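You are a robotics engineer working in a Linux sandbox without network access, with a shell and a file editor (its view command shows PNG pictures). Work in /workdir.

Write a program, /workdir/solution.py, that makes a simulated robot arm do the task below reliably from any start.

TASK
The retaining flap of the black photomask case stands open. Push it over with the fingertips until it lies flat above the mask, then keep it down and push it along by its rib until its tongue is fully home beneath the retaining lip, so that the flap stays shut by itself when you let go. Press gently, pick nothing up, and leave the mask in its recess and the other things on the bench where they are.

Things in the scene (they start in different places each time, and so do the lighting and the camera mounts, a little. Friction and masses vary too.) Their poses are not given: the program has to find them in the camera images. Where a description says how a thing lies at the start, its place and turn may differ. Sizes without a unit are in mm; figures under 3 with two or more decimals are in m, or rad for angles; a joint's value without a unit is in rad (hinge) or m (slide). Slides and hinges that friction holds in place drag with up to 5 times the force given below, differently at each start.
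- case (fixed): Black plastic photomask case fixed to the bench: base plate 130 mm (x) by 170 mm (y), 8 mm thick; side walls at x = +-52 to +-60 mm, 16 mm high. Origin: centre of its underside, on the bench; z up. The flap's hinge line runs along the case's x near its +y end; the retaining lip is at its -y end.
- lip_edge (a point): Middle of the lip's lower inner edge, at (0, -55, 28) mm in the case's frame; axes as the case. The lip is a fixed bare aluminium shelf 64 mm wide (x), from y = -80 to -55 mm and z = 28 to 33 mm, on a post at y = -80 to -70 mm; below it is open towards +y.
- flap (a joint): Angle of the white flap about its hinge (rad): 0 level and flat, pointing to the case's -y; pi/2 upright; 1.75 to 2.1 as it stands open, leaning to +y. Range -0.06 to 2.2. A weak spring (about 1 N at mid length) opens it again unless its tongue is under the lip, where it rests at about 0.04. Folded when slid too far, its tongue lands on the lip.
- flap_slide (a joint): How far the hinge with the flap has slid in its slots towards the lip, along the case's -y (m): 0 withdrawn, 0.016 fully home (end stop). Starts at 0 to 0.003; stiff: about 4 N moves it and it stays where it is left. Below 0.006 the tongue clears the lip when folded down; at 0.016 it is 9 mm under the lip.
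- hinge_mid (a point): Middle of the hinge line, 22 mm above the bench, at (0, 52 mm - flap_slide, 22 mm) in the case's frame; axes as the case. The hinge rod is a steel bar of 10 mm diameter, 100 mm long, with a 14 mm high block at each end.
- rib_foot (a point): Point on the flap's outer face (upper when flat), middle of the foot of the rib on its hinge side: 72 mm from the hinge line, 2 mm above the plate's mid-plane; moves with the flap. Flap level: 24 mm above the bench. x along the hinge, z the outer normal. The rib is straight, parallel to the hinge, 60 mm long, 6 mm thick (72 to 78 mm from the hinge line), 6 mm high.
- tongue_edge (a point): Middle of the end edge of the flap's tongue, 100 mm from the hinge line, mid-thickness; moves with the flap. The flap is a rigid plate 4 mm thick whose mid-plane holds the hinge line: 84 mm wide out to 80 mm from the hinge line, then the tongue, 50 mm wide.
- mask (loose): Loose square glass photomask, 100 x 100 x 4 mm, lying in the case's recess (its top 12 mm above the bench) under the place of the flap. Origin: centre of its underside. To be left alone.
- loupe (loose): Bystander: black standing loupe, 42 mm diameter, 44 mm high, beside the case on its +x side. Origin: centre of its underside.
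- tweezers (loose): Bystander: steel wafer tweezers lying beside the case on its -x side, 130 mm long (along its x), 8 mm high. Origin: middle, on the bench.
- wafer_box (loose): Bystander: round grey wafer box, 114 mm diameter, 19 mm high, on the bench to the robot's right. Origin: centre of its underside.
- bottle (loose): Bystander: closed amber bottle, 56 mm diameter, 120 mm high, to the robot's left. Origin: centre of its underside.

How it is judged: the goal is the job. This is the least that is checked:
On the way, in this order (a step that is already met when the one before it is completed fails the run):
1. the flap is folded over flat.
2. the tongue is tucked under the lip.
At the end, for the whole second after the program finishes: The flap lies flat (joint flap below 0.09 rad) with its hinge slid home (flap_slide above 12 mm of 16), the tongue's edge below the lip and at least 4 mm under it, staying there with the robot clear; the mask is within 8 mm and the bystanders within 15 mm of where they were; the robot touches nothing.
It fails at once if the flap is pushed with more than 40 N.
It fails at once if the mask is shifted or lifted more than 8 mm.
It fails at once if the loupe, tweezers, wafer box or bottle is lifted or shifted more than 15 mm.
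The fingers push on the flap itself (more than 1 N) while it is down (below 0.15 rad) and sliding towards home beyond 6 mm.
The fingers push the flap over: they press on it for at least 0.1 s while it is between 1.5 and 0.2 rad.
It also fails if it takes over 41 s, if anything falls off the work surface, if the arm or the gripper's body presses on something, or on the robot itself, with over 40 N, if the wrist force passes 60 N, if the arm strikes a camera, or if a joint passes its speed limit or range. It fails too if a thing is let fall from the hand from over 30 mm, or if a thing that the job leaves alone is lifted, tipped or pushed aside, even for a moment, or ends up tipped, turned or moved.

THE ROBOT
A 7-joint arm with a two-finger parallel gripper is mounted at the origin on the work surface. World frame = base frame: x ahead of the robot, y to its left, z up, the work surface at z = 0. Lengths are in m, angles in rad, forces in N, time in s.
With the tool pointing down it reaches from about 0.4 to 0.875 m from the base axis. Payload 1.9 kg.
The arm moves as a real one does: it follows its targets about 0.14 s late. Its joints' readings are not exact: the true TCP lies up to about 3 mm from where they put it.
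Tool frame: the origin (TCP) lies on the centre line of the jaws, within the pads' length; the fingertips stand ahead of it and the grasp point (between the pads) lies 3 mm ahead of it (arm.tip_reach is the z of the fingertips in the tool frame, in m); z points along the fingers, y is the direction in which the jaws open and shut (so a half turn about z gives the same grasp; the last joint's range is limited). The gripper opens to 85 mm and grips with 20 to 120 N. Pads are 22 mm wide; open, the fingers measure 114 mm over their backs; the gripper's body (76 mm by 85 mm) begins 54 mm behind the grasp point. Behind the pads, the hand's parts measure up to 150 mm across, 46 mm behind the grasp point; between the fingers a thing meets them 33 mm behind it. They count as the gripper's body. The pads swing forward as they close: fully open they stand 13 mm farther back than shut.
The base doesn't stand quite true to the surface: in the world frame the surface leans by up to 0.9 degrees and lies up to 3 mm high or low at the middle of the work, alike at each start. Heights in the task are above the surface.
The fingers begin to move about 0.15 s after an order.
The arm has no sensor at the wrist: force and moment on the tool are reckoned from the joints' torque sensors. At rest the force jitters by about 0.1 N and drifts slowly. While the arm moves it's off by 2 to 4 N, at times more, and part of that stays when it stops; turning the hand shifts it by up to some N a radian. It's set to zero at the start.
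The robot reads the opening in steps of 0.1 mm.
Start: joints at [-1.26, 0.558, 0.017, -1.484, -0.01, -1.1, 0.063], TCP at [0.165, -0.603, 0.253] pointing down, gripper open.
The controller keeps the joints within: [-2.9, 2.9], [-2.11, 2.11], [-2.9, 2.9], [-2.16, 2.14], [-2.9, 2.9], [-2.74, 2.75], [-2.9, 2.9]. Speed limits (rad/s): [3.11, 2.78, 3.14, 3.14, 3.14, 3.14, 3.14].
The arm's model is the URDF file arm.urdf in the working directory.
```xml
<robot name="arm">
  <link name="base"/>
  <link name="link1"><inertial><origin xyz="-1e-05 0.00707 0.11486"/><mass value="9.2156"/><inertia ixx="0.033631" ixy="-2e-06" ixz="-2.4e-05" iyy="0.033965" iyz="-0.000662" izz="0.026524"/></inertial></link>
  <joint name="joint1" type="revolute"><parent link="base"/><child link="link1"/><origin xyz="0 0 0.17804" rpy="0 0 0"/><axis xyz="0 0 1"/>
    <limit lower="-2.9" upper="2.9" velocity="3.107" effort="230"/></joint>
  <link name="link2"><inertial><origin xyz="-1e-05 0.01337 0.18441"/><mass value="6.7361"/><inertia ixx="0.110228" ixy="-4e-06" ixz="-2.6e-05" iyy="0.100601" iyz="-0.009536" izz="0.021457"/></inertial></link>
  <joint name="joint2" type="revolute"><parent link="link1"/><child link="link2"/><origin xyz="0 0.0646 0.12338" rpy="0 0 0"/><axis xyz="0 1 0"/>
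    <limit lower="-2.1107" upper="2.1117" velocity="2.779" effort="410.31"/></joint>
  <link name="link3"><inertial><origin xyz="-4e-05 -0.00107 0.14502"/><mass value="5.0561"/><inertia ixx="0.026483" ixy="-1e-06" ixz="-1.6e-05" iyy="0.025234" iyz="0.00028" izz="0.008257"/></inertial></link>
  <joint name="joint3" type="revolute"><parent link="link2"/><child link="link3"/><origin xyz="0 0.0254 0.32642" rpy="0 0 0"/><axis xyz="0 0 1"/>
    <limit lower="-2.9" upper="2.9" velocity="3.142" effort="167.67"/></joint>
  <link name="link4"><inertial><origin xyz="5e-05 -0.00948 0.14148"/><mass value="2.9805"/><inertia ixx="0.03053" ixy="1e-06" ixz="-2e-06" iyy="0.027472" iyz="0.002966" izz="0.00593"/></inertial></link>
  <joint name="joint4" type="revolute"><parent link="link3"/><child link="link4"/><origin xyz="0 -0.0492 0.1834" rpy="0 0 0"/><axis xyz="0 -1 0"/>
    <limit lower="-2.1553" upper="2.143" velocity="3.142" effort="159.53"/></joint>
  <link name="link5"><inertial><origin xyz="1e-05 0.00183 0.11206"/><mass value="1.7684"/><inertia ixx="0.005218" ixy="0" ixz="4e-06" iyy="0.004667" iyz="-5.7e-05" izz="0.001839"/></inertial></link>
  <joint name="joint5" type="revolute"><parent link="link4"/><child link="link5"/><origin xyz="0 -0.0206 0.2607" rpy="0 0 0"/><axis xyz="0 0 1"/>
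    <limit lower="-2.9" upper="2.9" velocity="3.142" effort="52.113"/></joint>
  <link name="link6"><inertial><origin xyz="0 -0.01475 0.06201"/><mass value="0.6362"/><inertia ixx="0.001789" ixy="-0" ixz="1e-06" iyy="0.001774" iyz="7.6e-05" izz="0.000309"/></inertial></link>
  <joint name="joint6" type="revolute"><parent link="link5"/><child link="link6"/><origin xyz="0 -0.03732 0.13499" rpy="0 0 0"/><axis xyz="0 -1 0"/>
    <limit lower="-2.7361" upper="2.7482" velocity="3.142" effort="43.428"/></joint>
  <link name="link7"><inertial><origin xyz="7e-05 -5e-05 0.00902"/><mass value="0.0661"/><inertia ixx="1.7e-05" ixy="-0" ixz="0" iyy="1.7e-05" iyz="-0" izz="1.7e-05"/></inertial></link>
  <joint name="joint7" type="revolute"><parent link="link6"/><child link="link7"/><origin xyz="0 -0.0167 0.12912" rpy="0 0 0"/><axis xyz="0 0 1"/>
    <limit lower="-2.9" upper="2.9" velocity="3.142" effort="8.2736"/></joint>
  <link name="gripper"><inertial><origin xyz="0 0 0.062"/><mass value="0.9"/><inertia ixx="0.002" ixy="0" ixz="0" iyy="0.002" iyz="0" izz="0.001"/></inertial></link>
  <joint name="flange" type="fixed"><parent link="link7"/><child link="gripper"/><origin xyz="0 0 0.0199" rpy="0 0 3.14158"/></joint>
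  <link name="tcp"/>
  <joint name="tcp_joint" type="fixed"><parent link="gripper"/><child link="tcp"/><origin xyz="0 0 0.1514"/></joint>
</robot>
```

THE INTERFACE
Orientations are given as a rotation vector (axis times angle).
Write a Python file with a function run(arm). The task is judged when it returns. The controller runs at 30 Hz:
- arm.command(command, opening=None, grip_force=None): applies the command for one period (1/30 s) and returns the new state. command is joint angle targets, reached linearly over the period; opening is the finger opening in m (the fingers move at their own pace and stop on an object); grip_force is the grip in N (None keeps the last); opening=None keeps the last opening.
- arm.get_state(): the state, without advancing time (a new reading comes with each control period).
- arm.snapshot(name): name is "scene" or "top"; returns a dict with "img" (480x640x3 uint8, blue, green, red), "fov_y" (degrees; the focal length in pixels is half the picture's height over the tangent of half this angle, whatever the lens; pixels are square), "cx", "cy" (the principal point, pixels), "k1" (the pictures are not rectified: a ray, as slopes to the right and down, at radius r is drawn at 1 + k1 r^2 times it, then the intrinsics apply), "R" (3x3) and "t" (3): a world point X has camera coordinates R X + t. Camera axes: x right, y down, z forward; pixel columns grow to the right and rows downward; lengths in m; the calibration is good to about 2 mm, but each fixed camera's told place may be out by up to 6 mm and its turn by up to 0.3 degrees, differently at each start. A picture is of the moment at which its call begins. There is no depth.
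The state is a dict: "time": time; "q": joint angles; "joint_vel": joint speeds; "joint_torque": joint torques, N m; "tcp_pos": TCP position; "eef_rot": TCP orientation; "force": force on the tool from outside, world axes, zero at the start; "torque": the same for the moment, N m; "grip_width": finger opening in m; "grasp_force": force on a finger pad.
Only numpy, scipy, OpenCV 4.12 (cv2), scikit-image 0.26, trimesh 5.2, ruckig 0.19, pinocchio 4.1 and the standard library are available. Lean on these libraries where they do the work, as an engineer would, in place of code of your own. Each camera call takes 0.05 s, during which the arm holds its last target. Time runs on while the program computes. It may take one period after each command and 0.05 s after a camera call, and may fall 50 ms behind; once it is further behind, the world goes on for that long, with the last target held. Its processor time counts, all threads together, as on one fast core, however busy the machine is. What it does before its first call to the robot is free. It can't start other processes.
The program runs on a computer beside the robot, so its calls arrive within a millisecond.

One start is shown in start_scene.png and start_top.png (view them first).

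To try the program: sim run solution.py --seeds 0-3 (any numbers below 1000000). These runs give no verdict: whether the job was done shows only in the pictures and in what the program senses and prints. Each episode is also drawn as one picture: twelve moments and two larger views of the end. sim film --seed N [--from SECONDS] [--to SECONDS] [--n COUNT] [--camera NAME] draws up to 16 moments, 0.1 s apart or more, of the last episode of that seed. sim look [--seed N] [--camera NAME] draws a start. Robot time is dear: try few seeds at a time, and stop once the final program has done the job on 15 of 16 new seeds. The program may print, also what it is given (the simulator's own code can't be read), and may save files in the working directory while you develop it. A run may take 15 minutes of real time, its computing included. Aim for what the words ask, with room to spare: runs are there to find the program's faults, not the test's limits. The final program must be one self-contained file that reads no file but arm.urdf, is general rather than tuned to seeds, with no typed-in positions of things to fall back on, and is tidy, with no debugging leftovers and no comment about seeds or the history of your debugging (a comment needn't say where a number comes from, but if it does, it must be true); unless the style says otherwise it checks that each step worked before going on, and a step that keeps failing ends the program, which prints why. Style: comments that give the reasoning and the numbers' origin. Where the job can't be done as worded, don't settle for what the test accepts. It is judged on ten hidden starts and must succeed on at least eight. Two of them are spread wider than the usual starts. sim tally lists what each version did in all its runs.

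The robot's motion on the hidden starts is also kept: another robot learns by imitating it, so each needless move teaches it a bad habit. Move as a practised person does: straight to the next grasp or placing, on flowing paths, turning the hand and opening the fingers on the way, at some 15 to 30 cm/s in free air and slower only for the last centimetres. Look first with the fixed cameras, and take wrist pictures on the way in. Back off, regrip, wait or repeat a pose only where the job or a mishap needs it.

View /workdir/start_scene.png

View /workdir/start_top.png

```bash
cd /workdir; ls -la; sim --help; sim run --help; sim look --help; sim film --help; nproc
```

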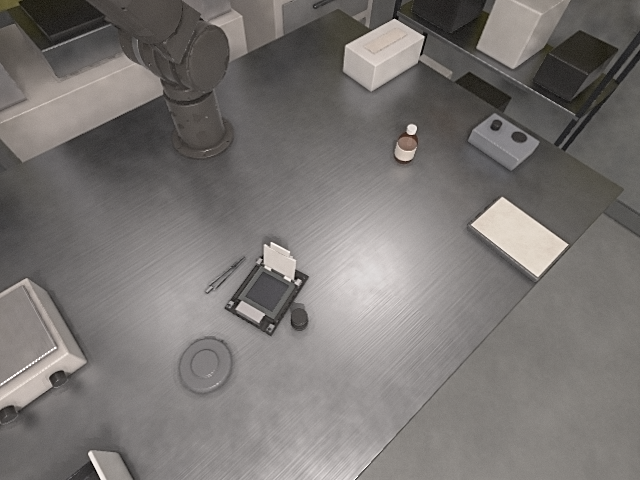

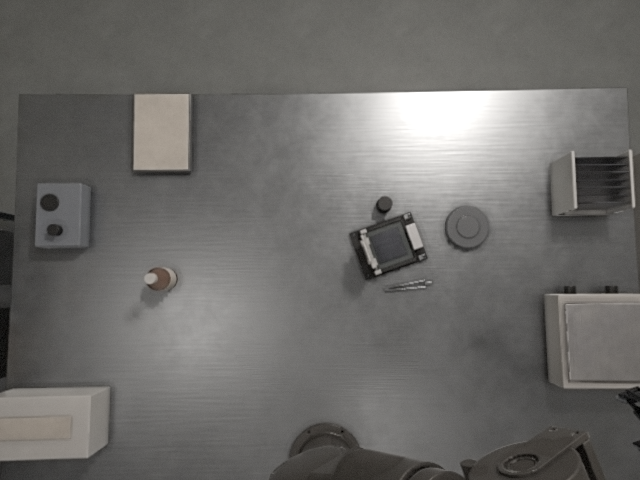

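```text
total 756
drwxr-xr-x  3 agent agent   4096 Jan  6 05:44 .
drwxr-xr-x 23 root  root    4096 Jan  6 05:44 ..
-rw-r--r--  1 agent agent   3485 Jan  1  1970 arm.urdf
drwxr-xr-x  2 agent agent   4096 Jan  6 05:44 pics
-rw-r--r--  1 agent agent 410295 Jan  1  1970 start_scene.png
-rw-r--r--  1 agent agent 341040 Jan  1  1970 start_top.png
usage: sim [-h] {run,look,film,tally} ...

positional arguments:
  {run,look,film,tally}

options:
  -h, --help            show this help message and exit
usage: sim run [-h] [--seeds SEEDS] [--film] program

positional arguments:
  program

options:
  -h, --help     show this help message and exit
  --seeds SEEDS
  --film
usage: sim look [-h] [--seed SEED] [--camera CAMERA]

options:
  -h, --help       show this help message and exit
  --seed SEED
  --camera CAMERA
usage: sim film [-h] [--seed SEED] [--from START] [--to STOP] [--n N]
                [--camera CAMERA]

options:
  -h, --help       show this help message and exit
  --seed SEED
  --from START
  --to STOP
  --n N
  --camera CAMERA
4
```

```bash
cd /workdir; mkdir -p data; cat > grab.py <<'E'
import numpy as np, pickle, time, os
def run(arm):
    d={n:arm.snapshot(n) for n in ("scene","top")}
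    d2={n:arm.snapshot(n) for n in ("scene","top")}
    s=arm.get_state()
    k=len(os.listdir('data'))
    pickle.dump((d,d2,s),open(f'data/s{k:03d}.pkl','wb'))
    print(k,arm.tip_reach,[a for a in dir(arm) if a[0]!='_'])
    if k<2:
        print(s)
        for n in d: print({a:b for a,b in d[n].items() if a!='img'})
E
time sim run grab.py --seeds 0-11; ls data pics; sim tally
```

```text
seed 0: ran (1.5 s)
  peaks (forces smoothed over 0.04 s; joint_speed as a share of its limit): {'wrist_N': 0.18, 'joint_speed': 0.0}
  printed:
    3 0.022 ['IKError', 'command', 'get_state', 'snapshot', 'tip_reach']
seed 1: ran (1.5 s)
  peaks (forces smoothed over 0.04 s; joint_speed as a share of its limit): {'wrist_N': 0.18, 'joint_speed': 0.0}
  printed:
    2 0.022 ['IKError', 'command', 'get_state', 'snapshot', 'tip_reach']
seed 2: ran (1.5 s)
  peaks (forces smoothed over 0.04 s; joint_speed as a share of its limit): {'wrist_N': 0.18, 'joint_speed': 0.0}
  printed:
    1 0.022 ['IKError', 'command', 'get_state', 'snapshot', 'tip_reach']
    {'time': 0.2, 'q': array([-1.25979981,  0.55754789,  0.01739128, -1.4848216 , -0.01021465,
           -1.09959902,  0.06260112]), 'joint_vel': array([-5.74014083e-05, -2.67964065e-03,  1.59326198e-04, -5.71486351e-04,
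           -1.01432020e-04,  5.62343900e-04, -3.96876622e-04]), 'joint_torque': array([  0.36611977, -72.36574715,  -2.39044152,  15.00661206,
            -0.70476496,  -0.13197851,   0.08128515]), 'tcp_pos': array([ 0.16538393, -0.60248531,  0.25323684]), 'eef_rot': array([-2.49793438e+00,  1.90483573e+00,  2.85606198e-04]), 'force': array([-0.36024955, -1.16924777, -0.84219635]), 'torque': array([ 0.03644506, -0.08042815,  0.07893679]), 'grasp_force': 0.0, 'grip_width': 0.08542799999999999}
    {'fov_y': 62.95469203061381, 'cx': 313.2085128596264, 'cy': 235.4568460506009, 'k1': 0.010821789059672661, 'R': array([[ 0.65023792,  0.75961253, -0.01339571],
           [ 0.65691332, -0.57100876, -0.49235545],
           [-0.38164844,  0.31134836, -0.87029114]]), 't': array([-0.33224305, -0.33693614,  1.20243459])}
    {'fov_y': 53.961695505795326, 'cx': 328.18600459692055, 'cy': 247.92226430574243, 'k1': 0.04341493147416937, 'R': array([[ 0.01447444, -0.99936767,  0.03247694],
           [-0.99294686, -0.01818874, -0.11715674],
           [ 0.11767337, -0.0305521 , -0.99258226]]), 't': array([-0.04249092,  0.5584813 ,  1.19968786])}
seed 3: ran (1.5 s)
  peaks (forces smoothed over 0.04 s; joint_speed as a share of its limit): {'wrist_N': 0.18, 'joint_speed': 0.0}
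  printed:
    0 0.022 ['IKError', 'command', 'get_state', 'snapshot', 'tip_reach']
    {'time': 0.2, 'q': array([-1.25981027,  0.5575531 ,  0.01738863, -1.48482109, -0.01020752,
           -1.0996021 ,  0.06259803]), 'joint_vel': array([ 2.12948684e-04, -3.11160503e-03, -1.83711913e-04,  1.00057234e-05,
            2.97575854e-05,  4.10420364e-04, -3.64732147e-05]), 'joint_torque': array([ 9.89446838e-01, -7.20276344e+01, -1.70634365e+00,  1.52516265e+01,
           -5.19311244e-01,  5.96907008e-02, -5.33952394e-02]), 'tcp_pos': array([ 0.16537759, -0.60248557,  0.25323359]), 'eef_rot': array([-2.49791533e+00,  1.90484663e+00,  2.91393069e-04]), 'force': array([-1.34374156, -0.31715922, -0.39442079]), 'torque': array([ 0.00391011,  0.08220894, -0.06118512]), 'grasp_force': 0.0, 'grip_width': 0.08542799999999999}
    {'fov_y': 62.95469203061381, 'cx': 313.2085128596264, 'cy': 235.4568460506009, 'k1': 0.010821789059672661, 'R': array([[ 0.65964315,  0.7515514 , -0.00643488],
           [ 0.64900493, -0.57391329, -0.4994158 ],
           [-0.3790297 ,  0.32525994, -0.86633853]]), 't': array([-0.3371846 , -0.33224476,  1.20690612])}
    {'fov_y': 53.961695505795326, 'cx': 328.18600459692055, 'cy': 247.92226430574243, 'k1': 0.04341493147416937, 'R': array([[ 0.02336316, -0.99972485, -0.00209484],
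           [-0.99589681, -0.02309035, -0.08750072],
           [ 0.08742827,  0.00413054, -0.99616225]]), 't': array([-0.01978172,  0.53510582,  1.21652469])}
seed 4: ran (1.5 s)
  peaks (forces smoothed over 0.04 s; joint_speed as a share of its limit): {'wrist_N': 0.18, 'joint_speed': 0.0}
  printed:
    4 0.022 ['IKError', 'command', 'get_state', 'snapshot', 'tip_reach']
seed 5: ran (1.5 s)
  peaks (forces smoothed over 0.04 s; joint_speed as a share of its limit): {'wrist_N': 0.18, 'joint_speed': 0.0}
  printed:
    7 0.022 ['IKError', 'command', 'get_state', 'snapshot', 'tip_reach']
seed 6: ran (1.5 s)
  peaks (forces smoothed over 0.04 s; joint_speed as a share of its limit): {'wrist_N': 0.18, 'joint_speed': 0.0}
  printed:
    5 0.022 ['IKError', 'command', 'get_state', 'snapshot', 'tip_reach']
seed 7: ran (1.5 s)
  peaks (forces smoothed over 0.04 s; joint_speed as a share of its limit): {'wrist_N': 0.18, 'joint_speed': 0.0}
  printed:
    6 0.022 ['IKError', 'command', 'get_state', 'snapshot', 'tip_reach']
seed 8: ran (1.5 s)
  peaks (forces smoothed over 0.04 s; joint_speed as a share of its limit): {'wrist_N': 0.18, 'joint_speed': 0.0}
  printed:
    11 0.022 ['IKError', 'command', 'get_state', 'snapshot', 'tip_reach']
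seed 9: ran (1.5 s)
  peaks (forces smoothed over 0.04 s; joint_speed as a share of its limit): {'wrist_N': 0.18, 'joint_speed': 0.0}
  printed:
    10 0.022 ['IKError', 'command', 'get_state', 'snapshot', 'tip_reach']
seed 10: ran (1.5 s)
  peaks (forces smoothed over 0.04 s; joint_speed as a share of its limit): {'wrist_N': 0.18, 'joint_speed': 0.0}
  printed:
    8 0.022 ['IKError', 'command', 'get_state', 'snapshot', 'tip_reach']
seed 11: ran (1.5 s)
  peaks (forces smoothed over 0.04 s; joint_speed as a share of its limit): {'wrist_N': 0.18, 'joint_speed': 0.0}
  printed:
    9 0.022 ['IKError', 'command', 'get_state', 'snapshot', 'tip_reach']
12 run
data:
s000.pkl
s001.pkl
s002.pkl
s003.pkl
s004.pkl
s005.pkl
s006.pkl
s007.pkl
s008.pkl
s009.pkl
s010.pkl
s011.pkl

pics:
version 1, grab.py: 12 runs, on seeds 0-11; peak wrist force 0 N, highest fall 0 mm, largest shift of a thing to be left alone 0 mm
The program as it stands hasn't run.

real	0m17.035s
user	0m0.042s
sys	0m0.009s
```

```bash
cd /workdir; cat > v.py <<'E'
import pickle,cv2,numpy as np
m={3:0,2:1,1:2,0:3,4:4,7:5,5:6,6:7,11:8,10:9,8:10,9:11}
import os
os.makedirs('d',exist_ok=True)
for k,s in m.items(): os.system(f'cp data/s{k:03d}.pkl d/{s}.pkl')
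for n in('scene','top'):
    ims=[pickle.load(open(f'd/{s}.pkl','rb'))[0][n]['img'] for s in range(12)]
    cv2.imwrite(f'all_{n}.png',np.vstack([np.hstack(ims[i:i+3]) for i in range(0,12,3)]))
E
python3 v.py
```

View /workdir/all_scene.png

View /workdir/all_top.png

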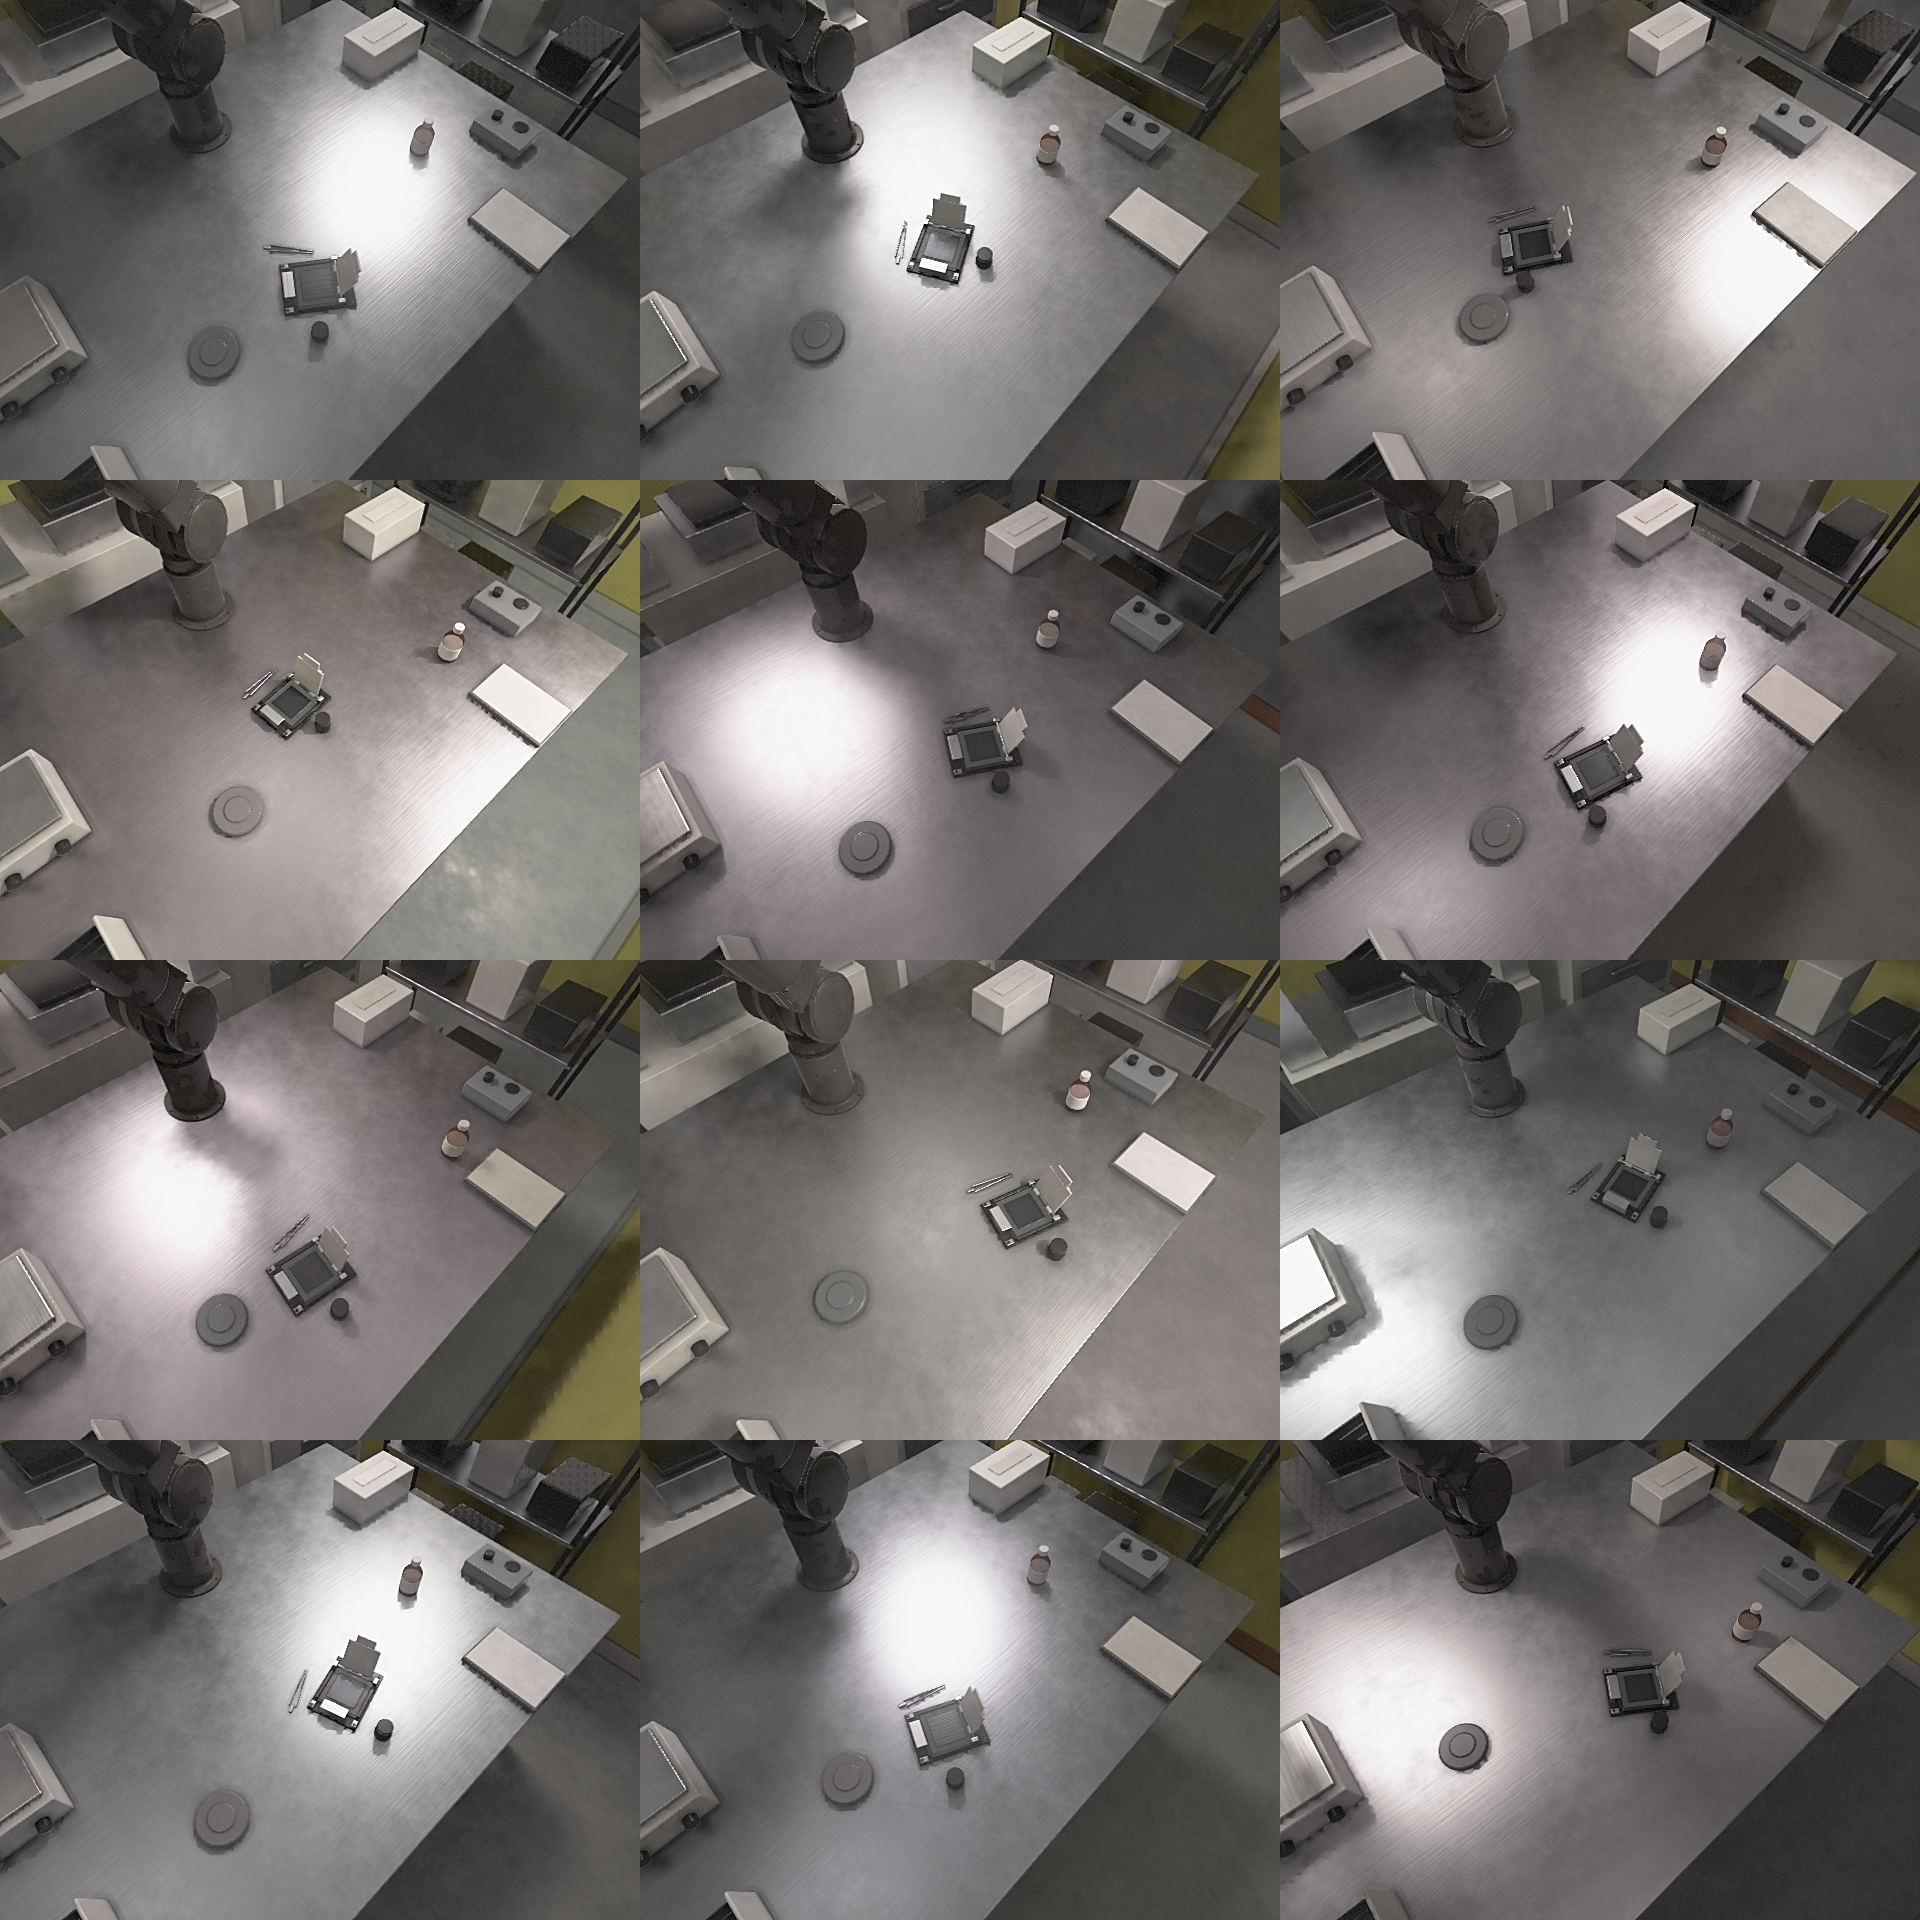

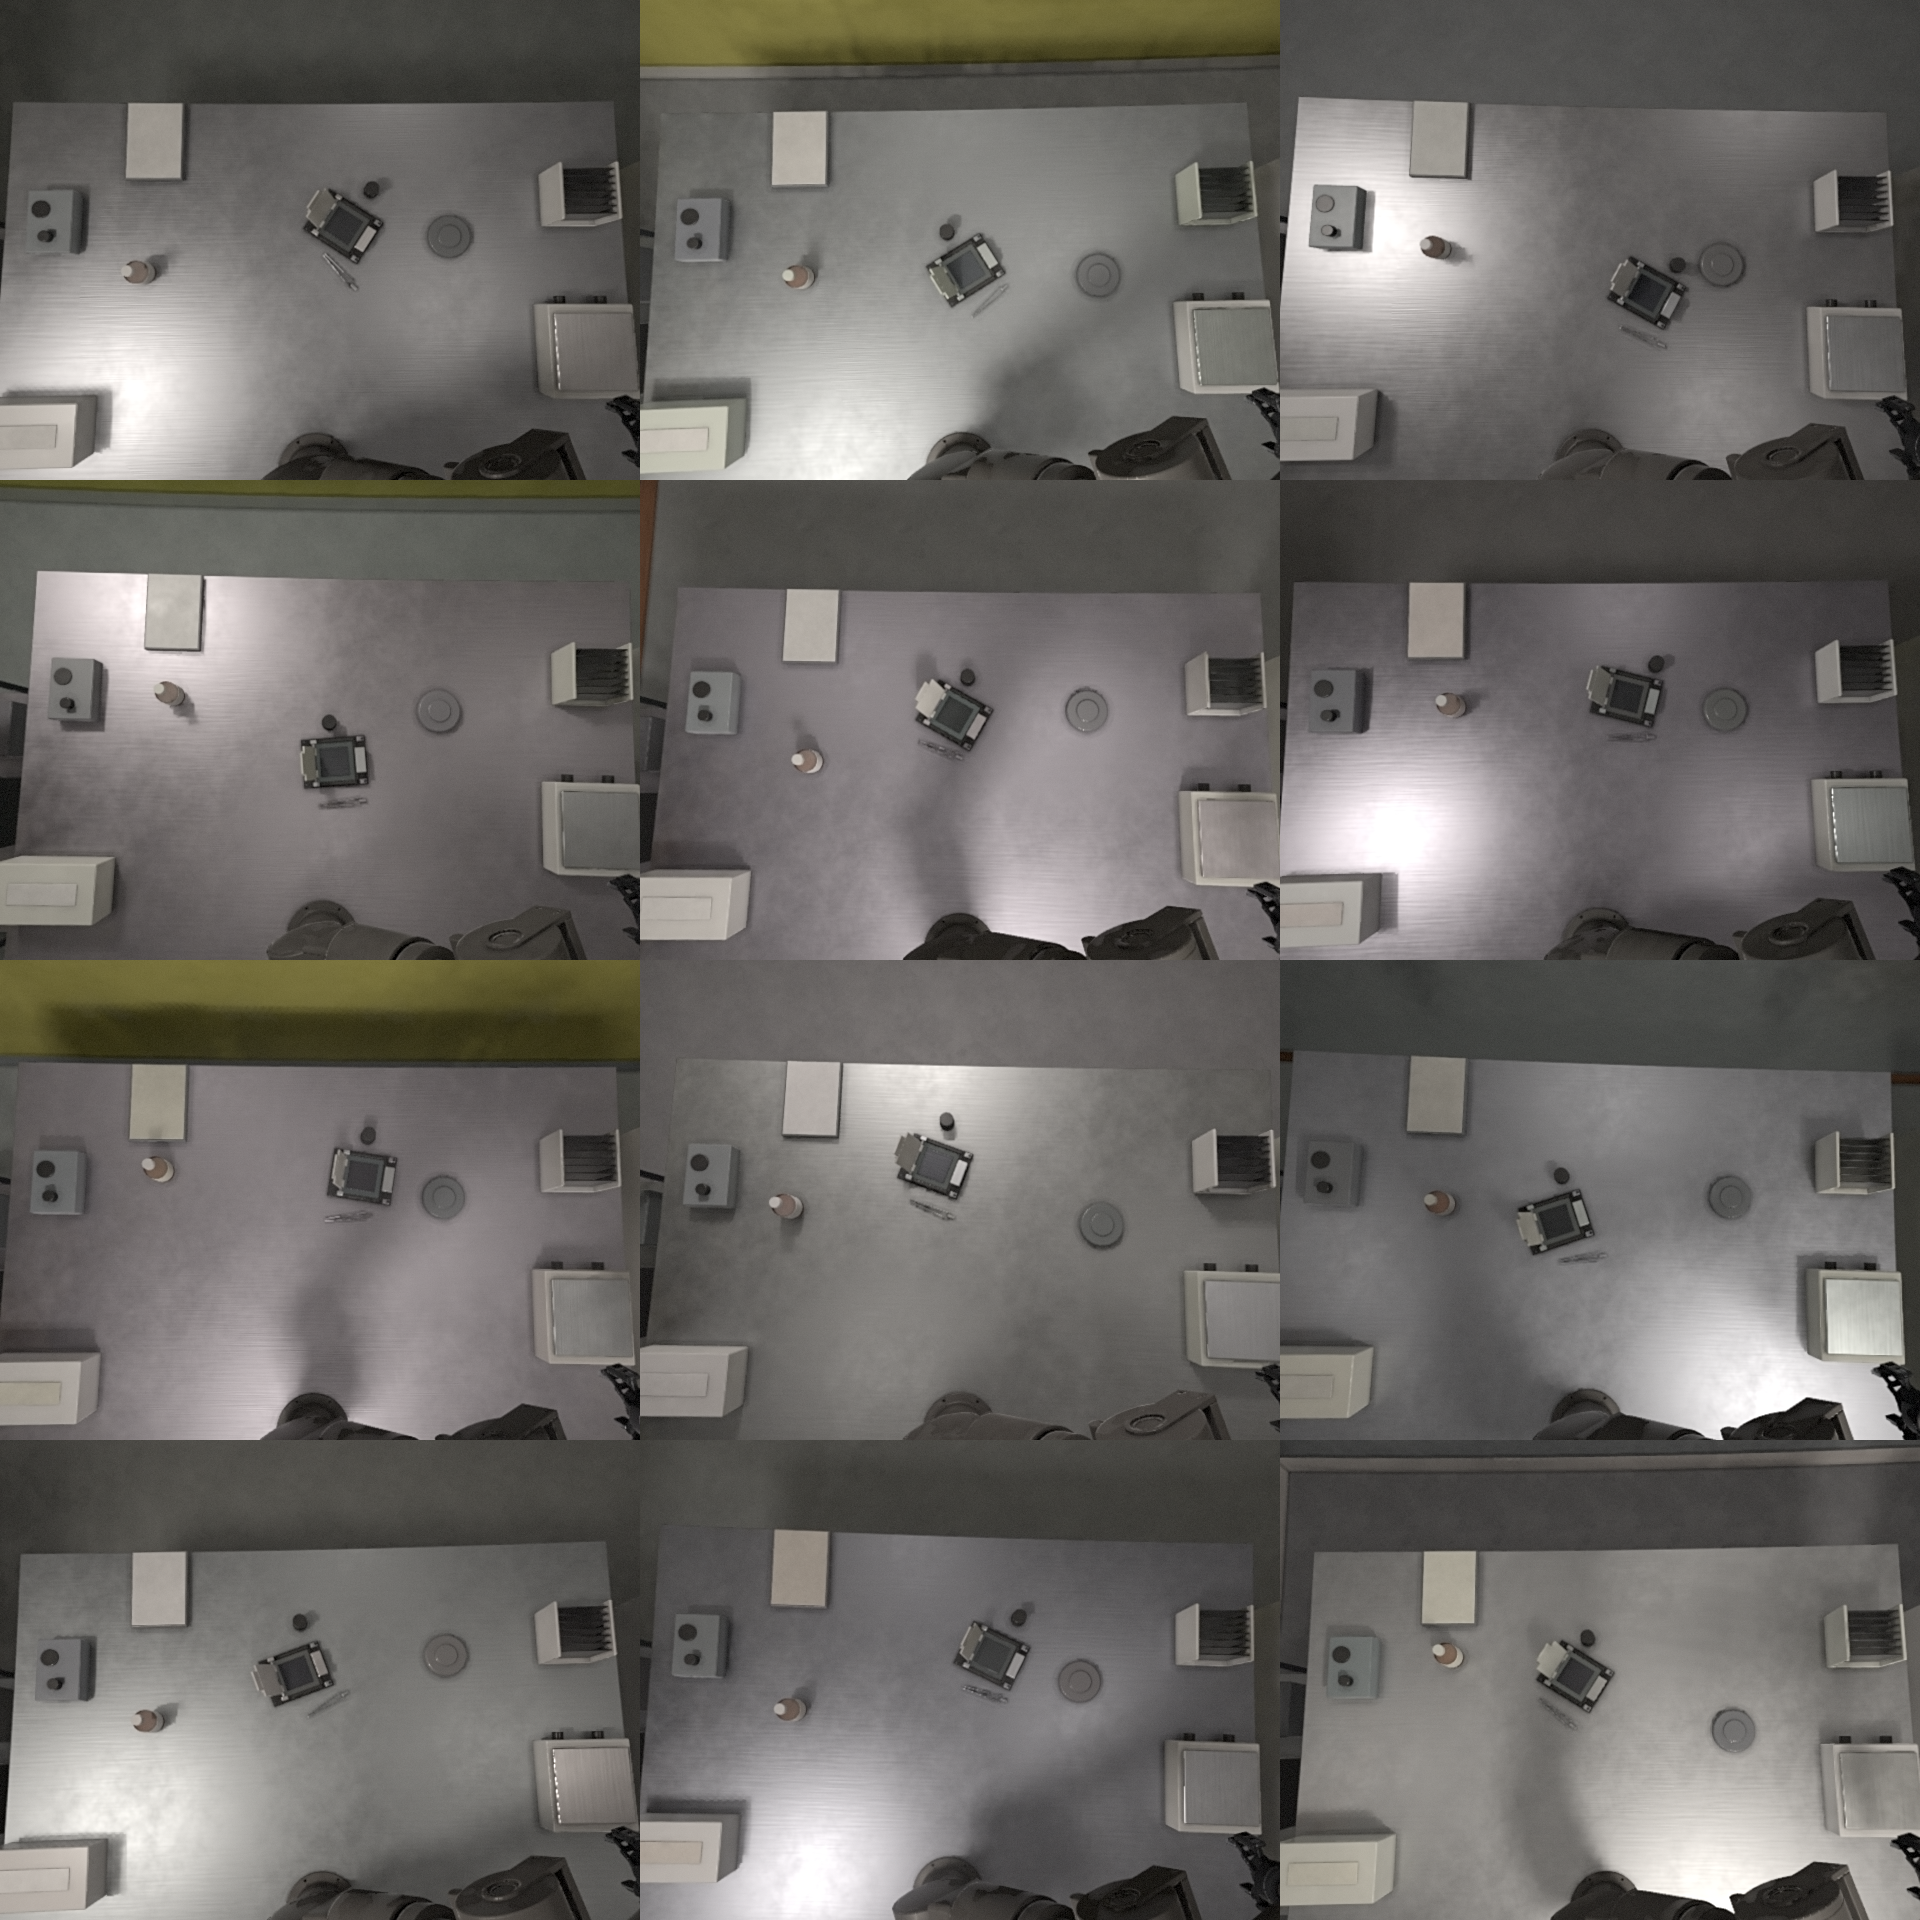

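```bash
cd /workdir; cat > v2.py <<'E'
import pickle,cv2,numpy as np
top=[(343,226),(325,270),(367,292),(335,282),(313,234),(345,216),(362,216),(294,205),(275,262),(292,234),(352,216),(295,235)]
sc=[(318,283),(300,245),(255,243),(292,220),(345,265),(318,290),(312,312),(385,250),(350,220),(345,248),(307,288),(362,245)]
for n,c in(('scene',sc),('top',top)):
    ims=[]
    for s in range(12):
        im=pickle.load(open(f'd/{s}.pkl','rb'))[0][n]['img'];u,v=c[s]
        ims.append(cv2.resize(im[v-55:v+55,u-55:u+55],None,fx=4.5,fy=4.5,interpolation=cv2.INTER_CUBIC))
    cv2.imwrite(f'z_{n}.png',np.vstack([np.hstack(ims[i:i+4]) for i in range(0,12,4)]))
E
python3 v2.py
```

View /workdir/z_scene.png

View /workdir/z_top.png

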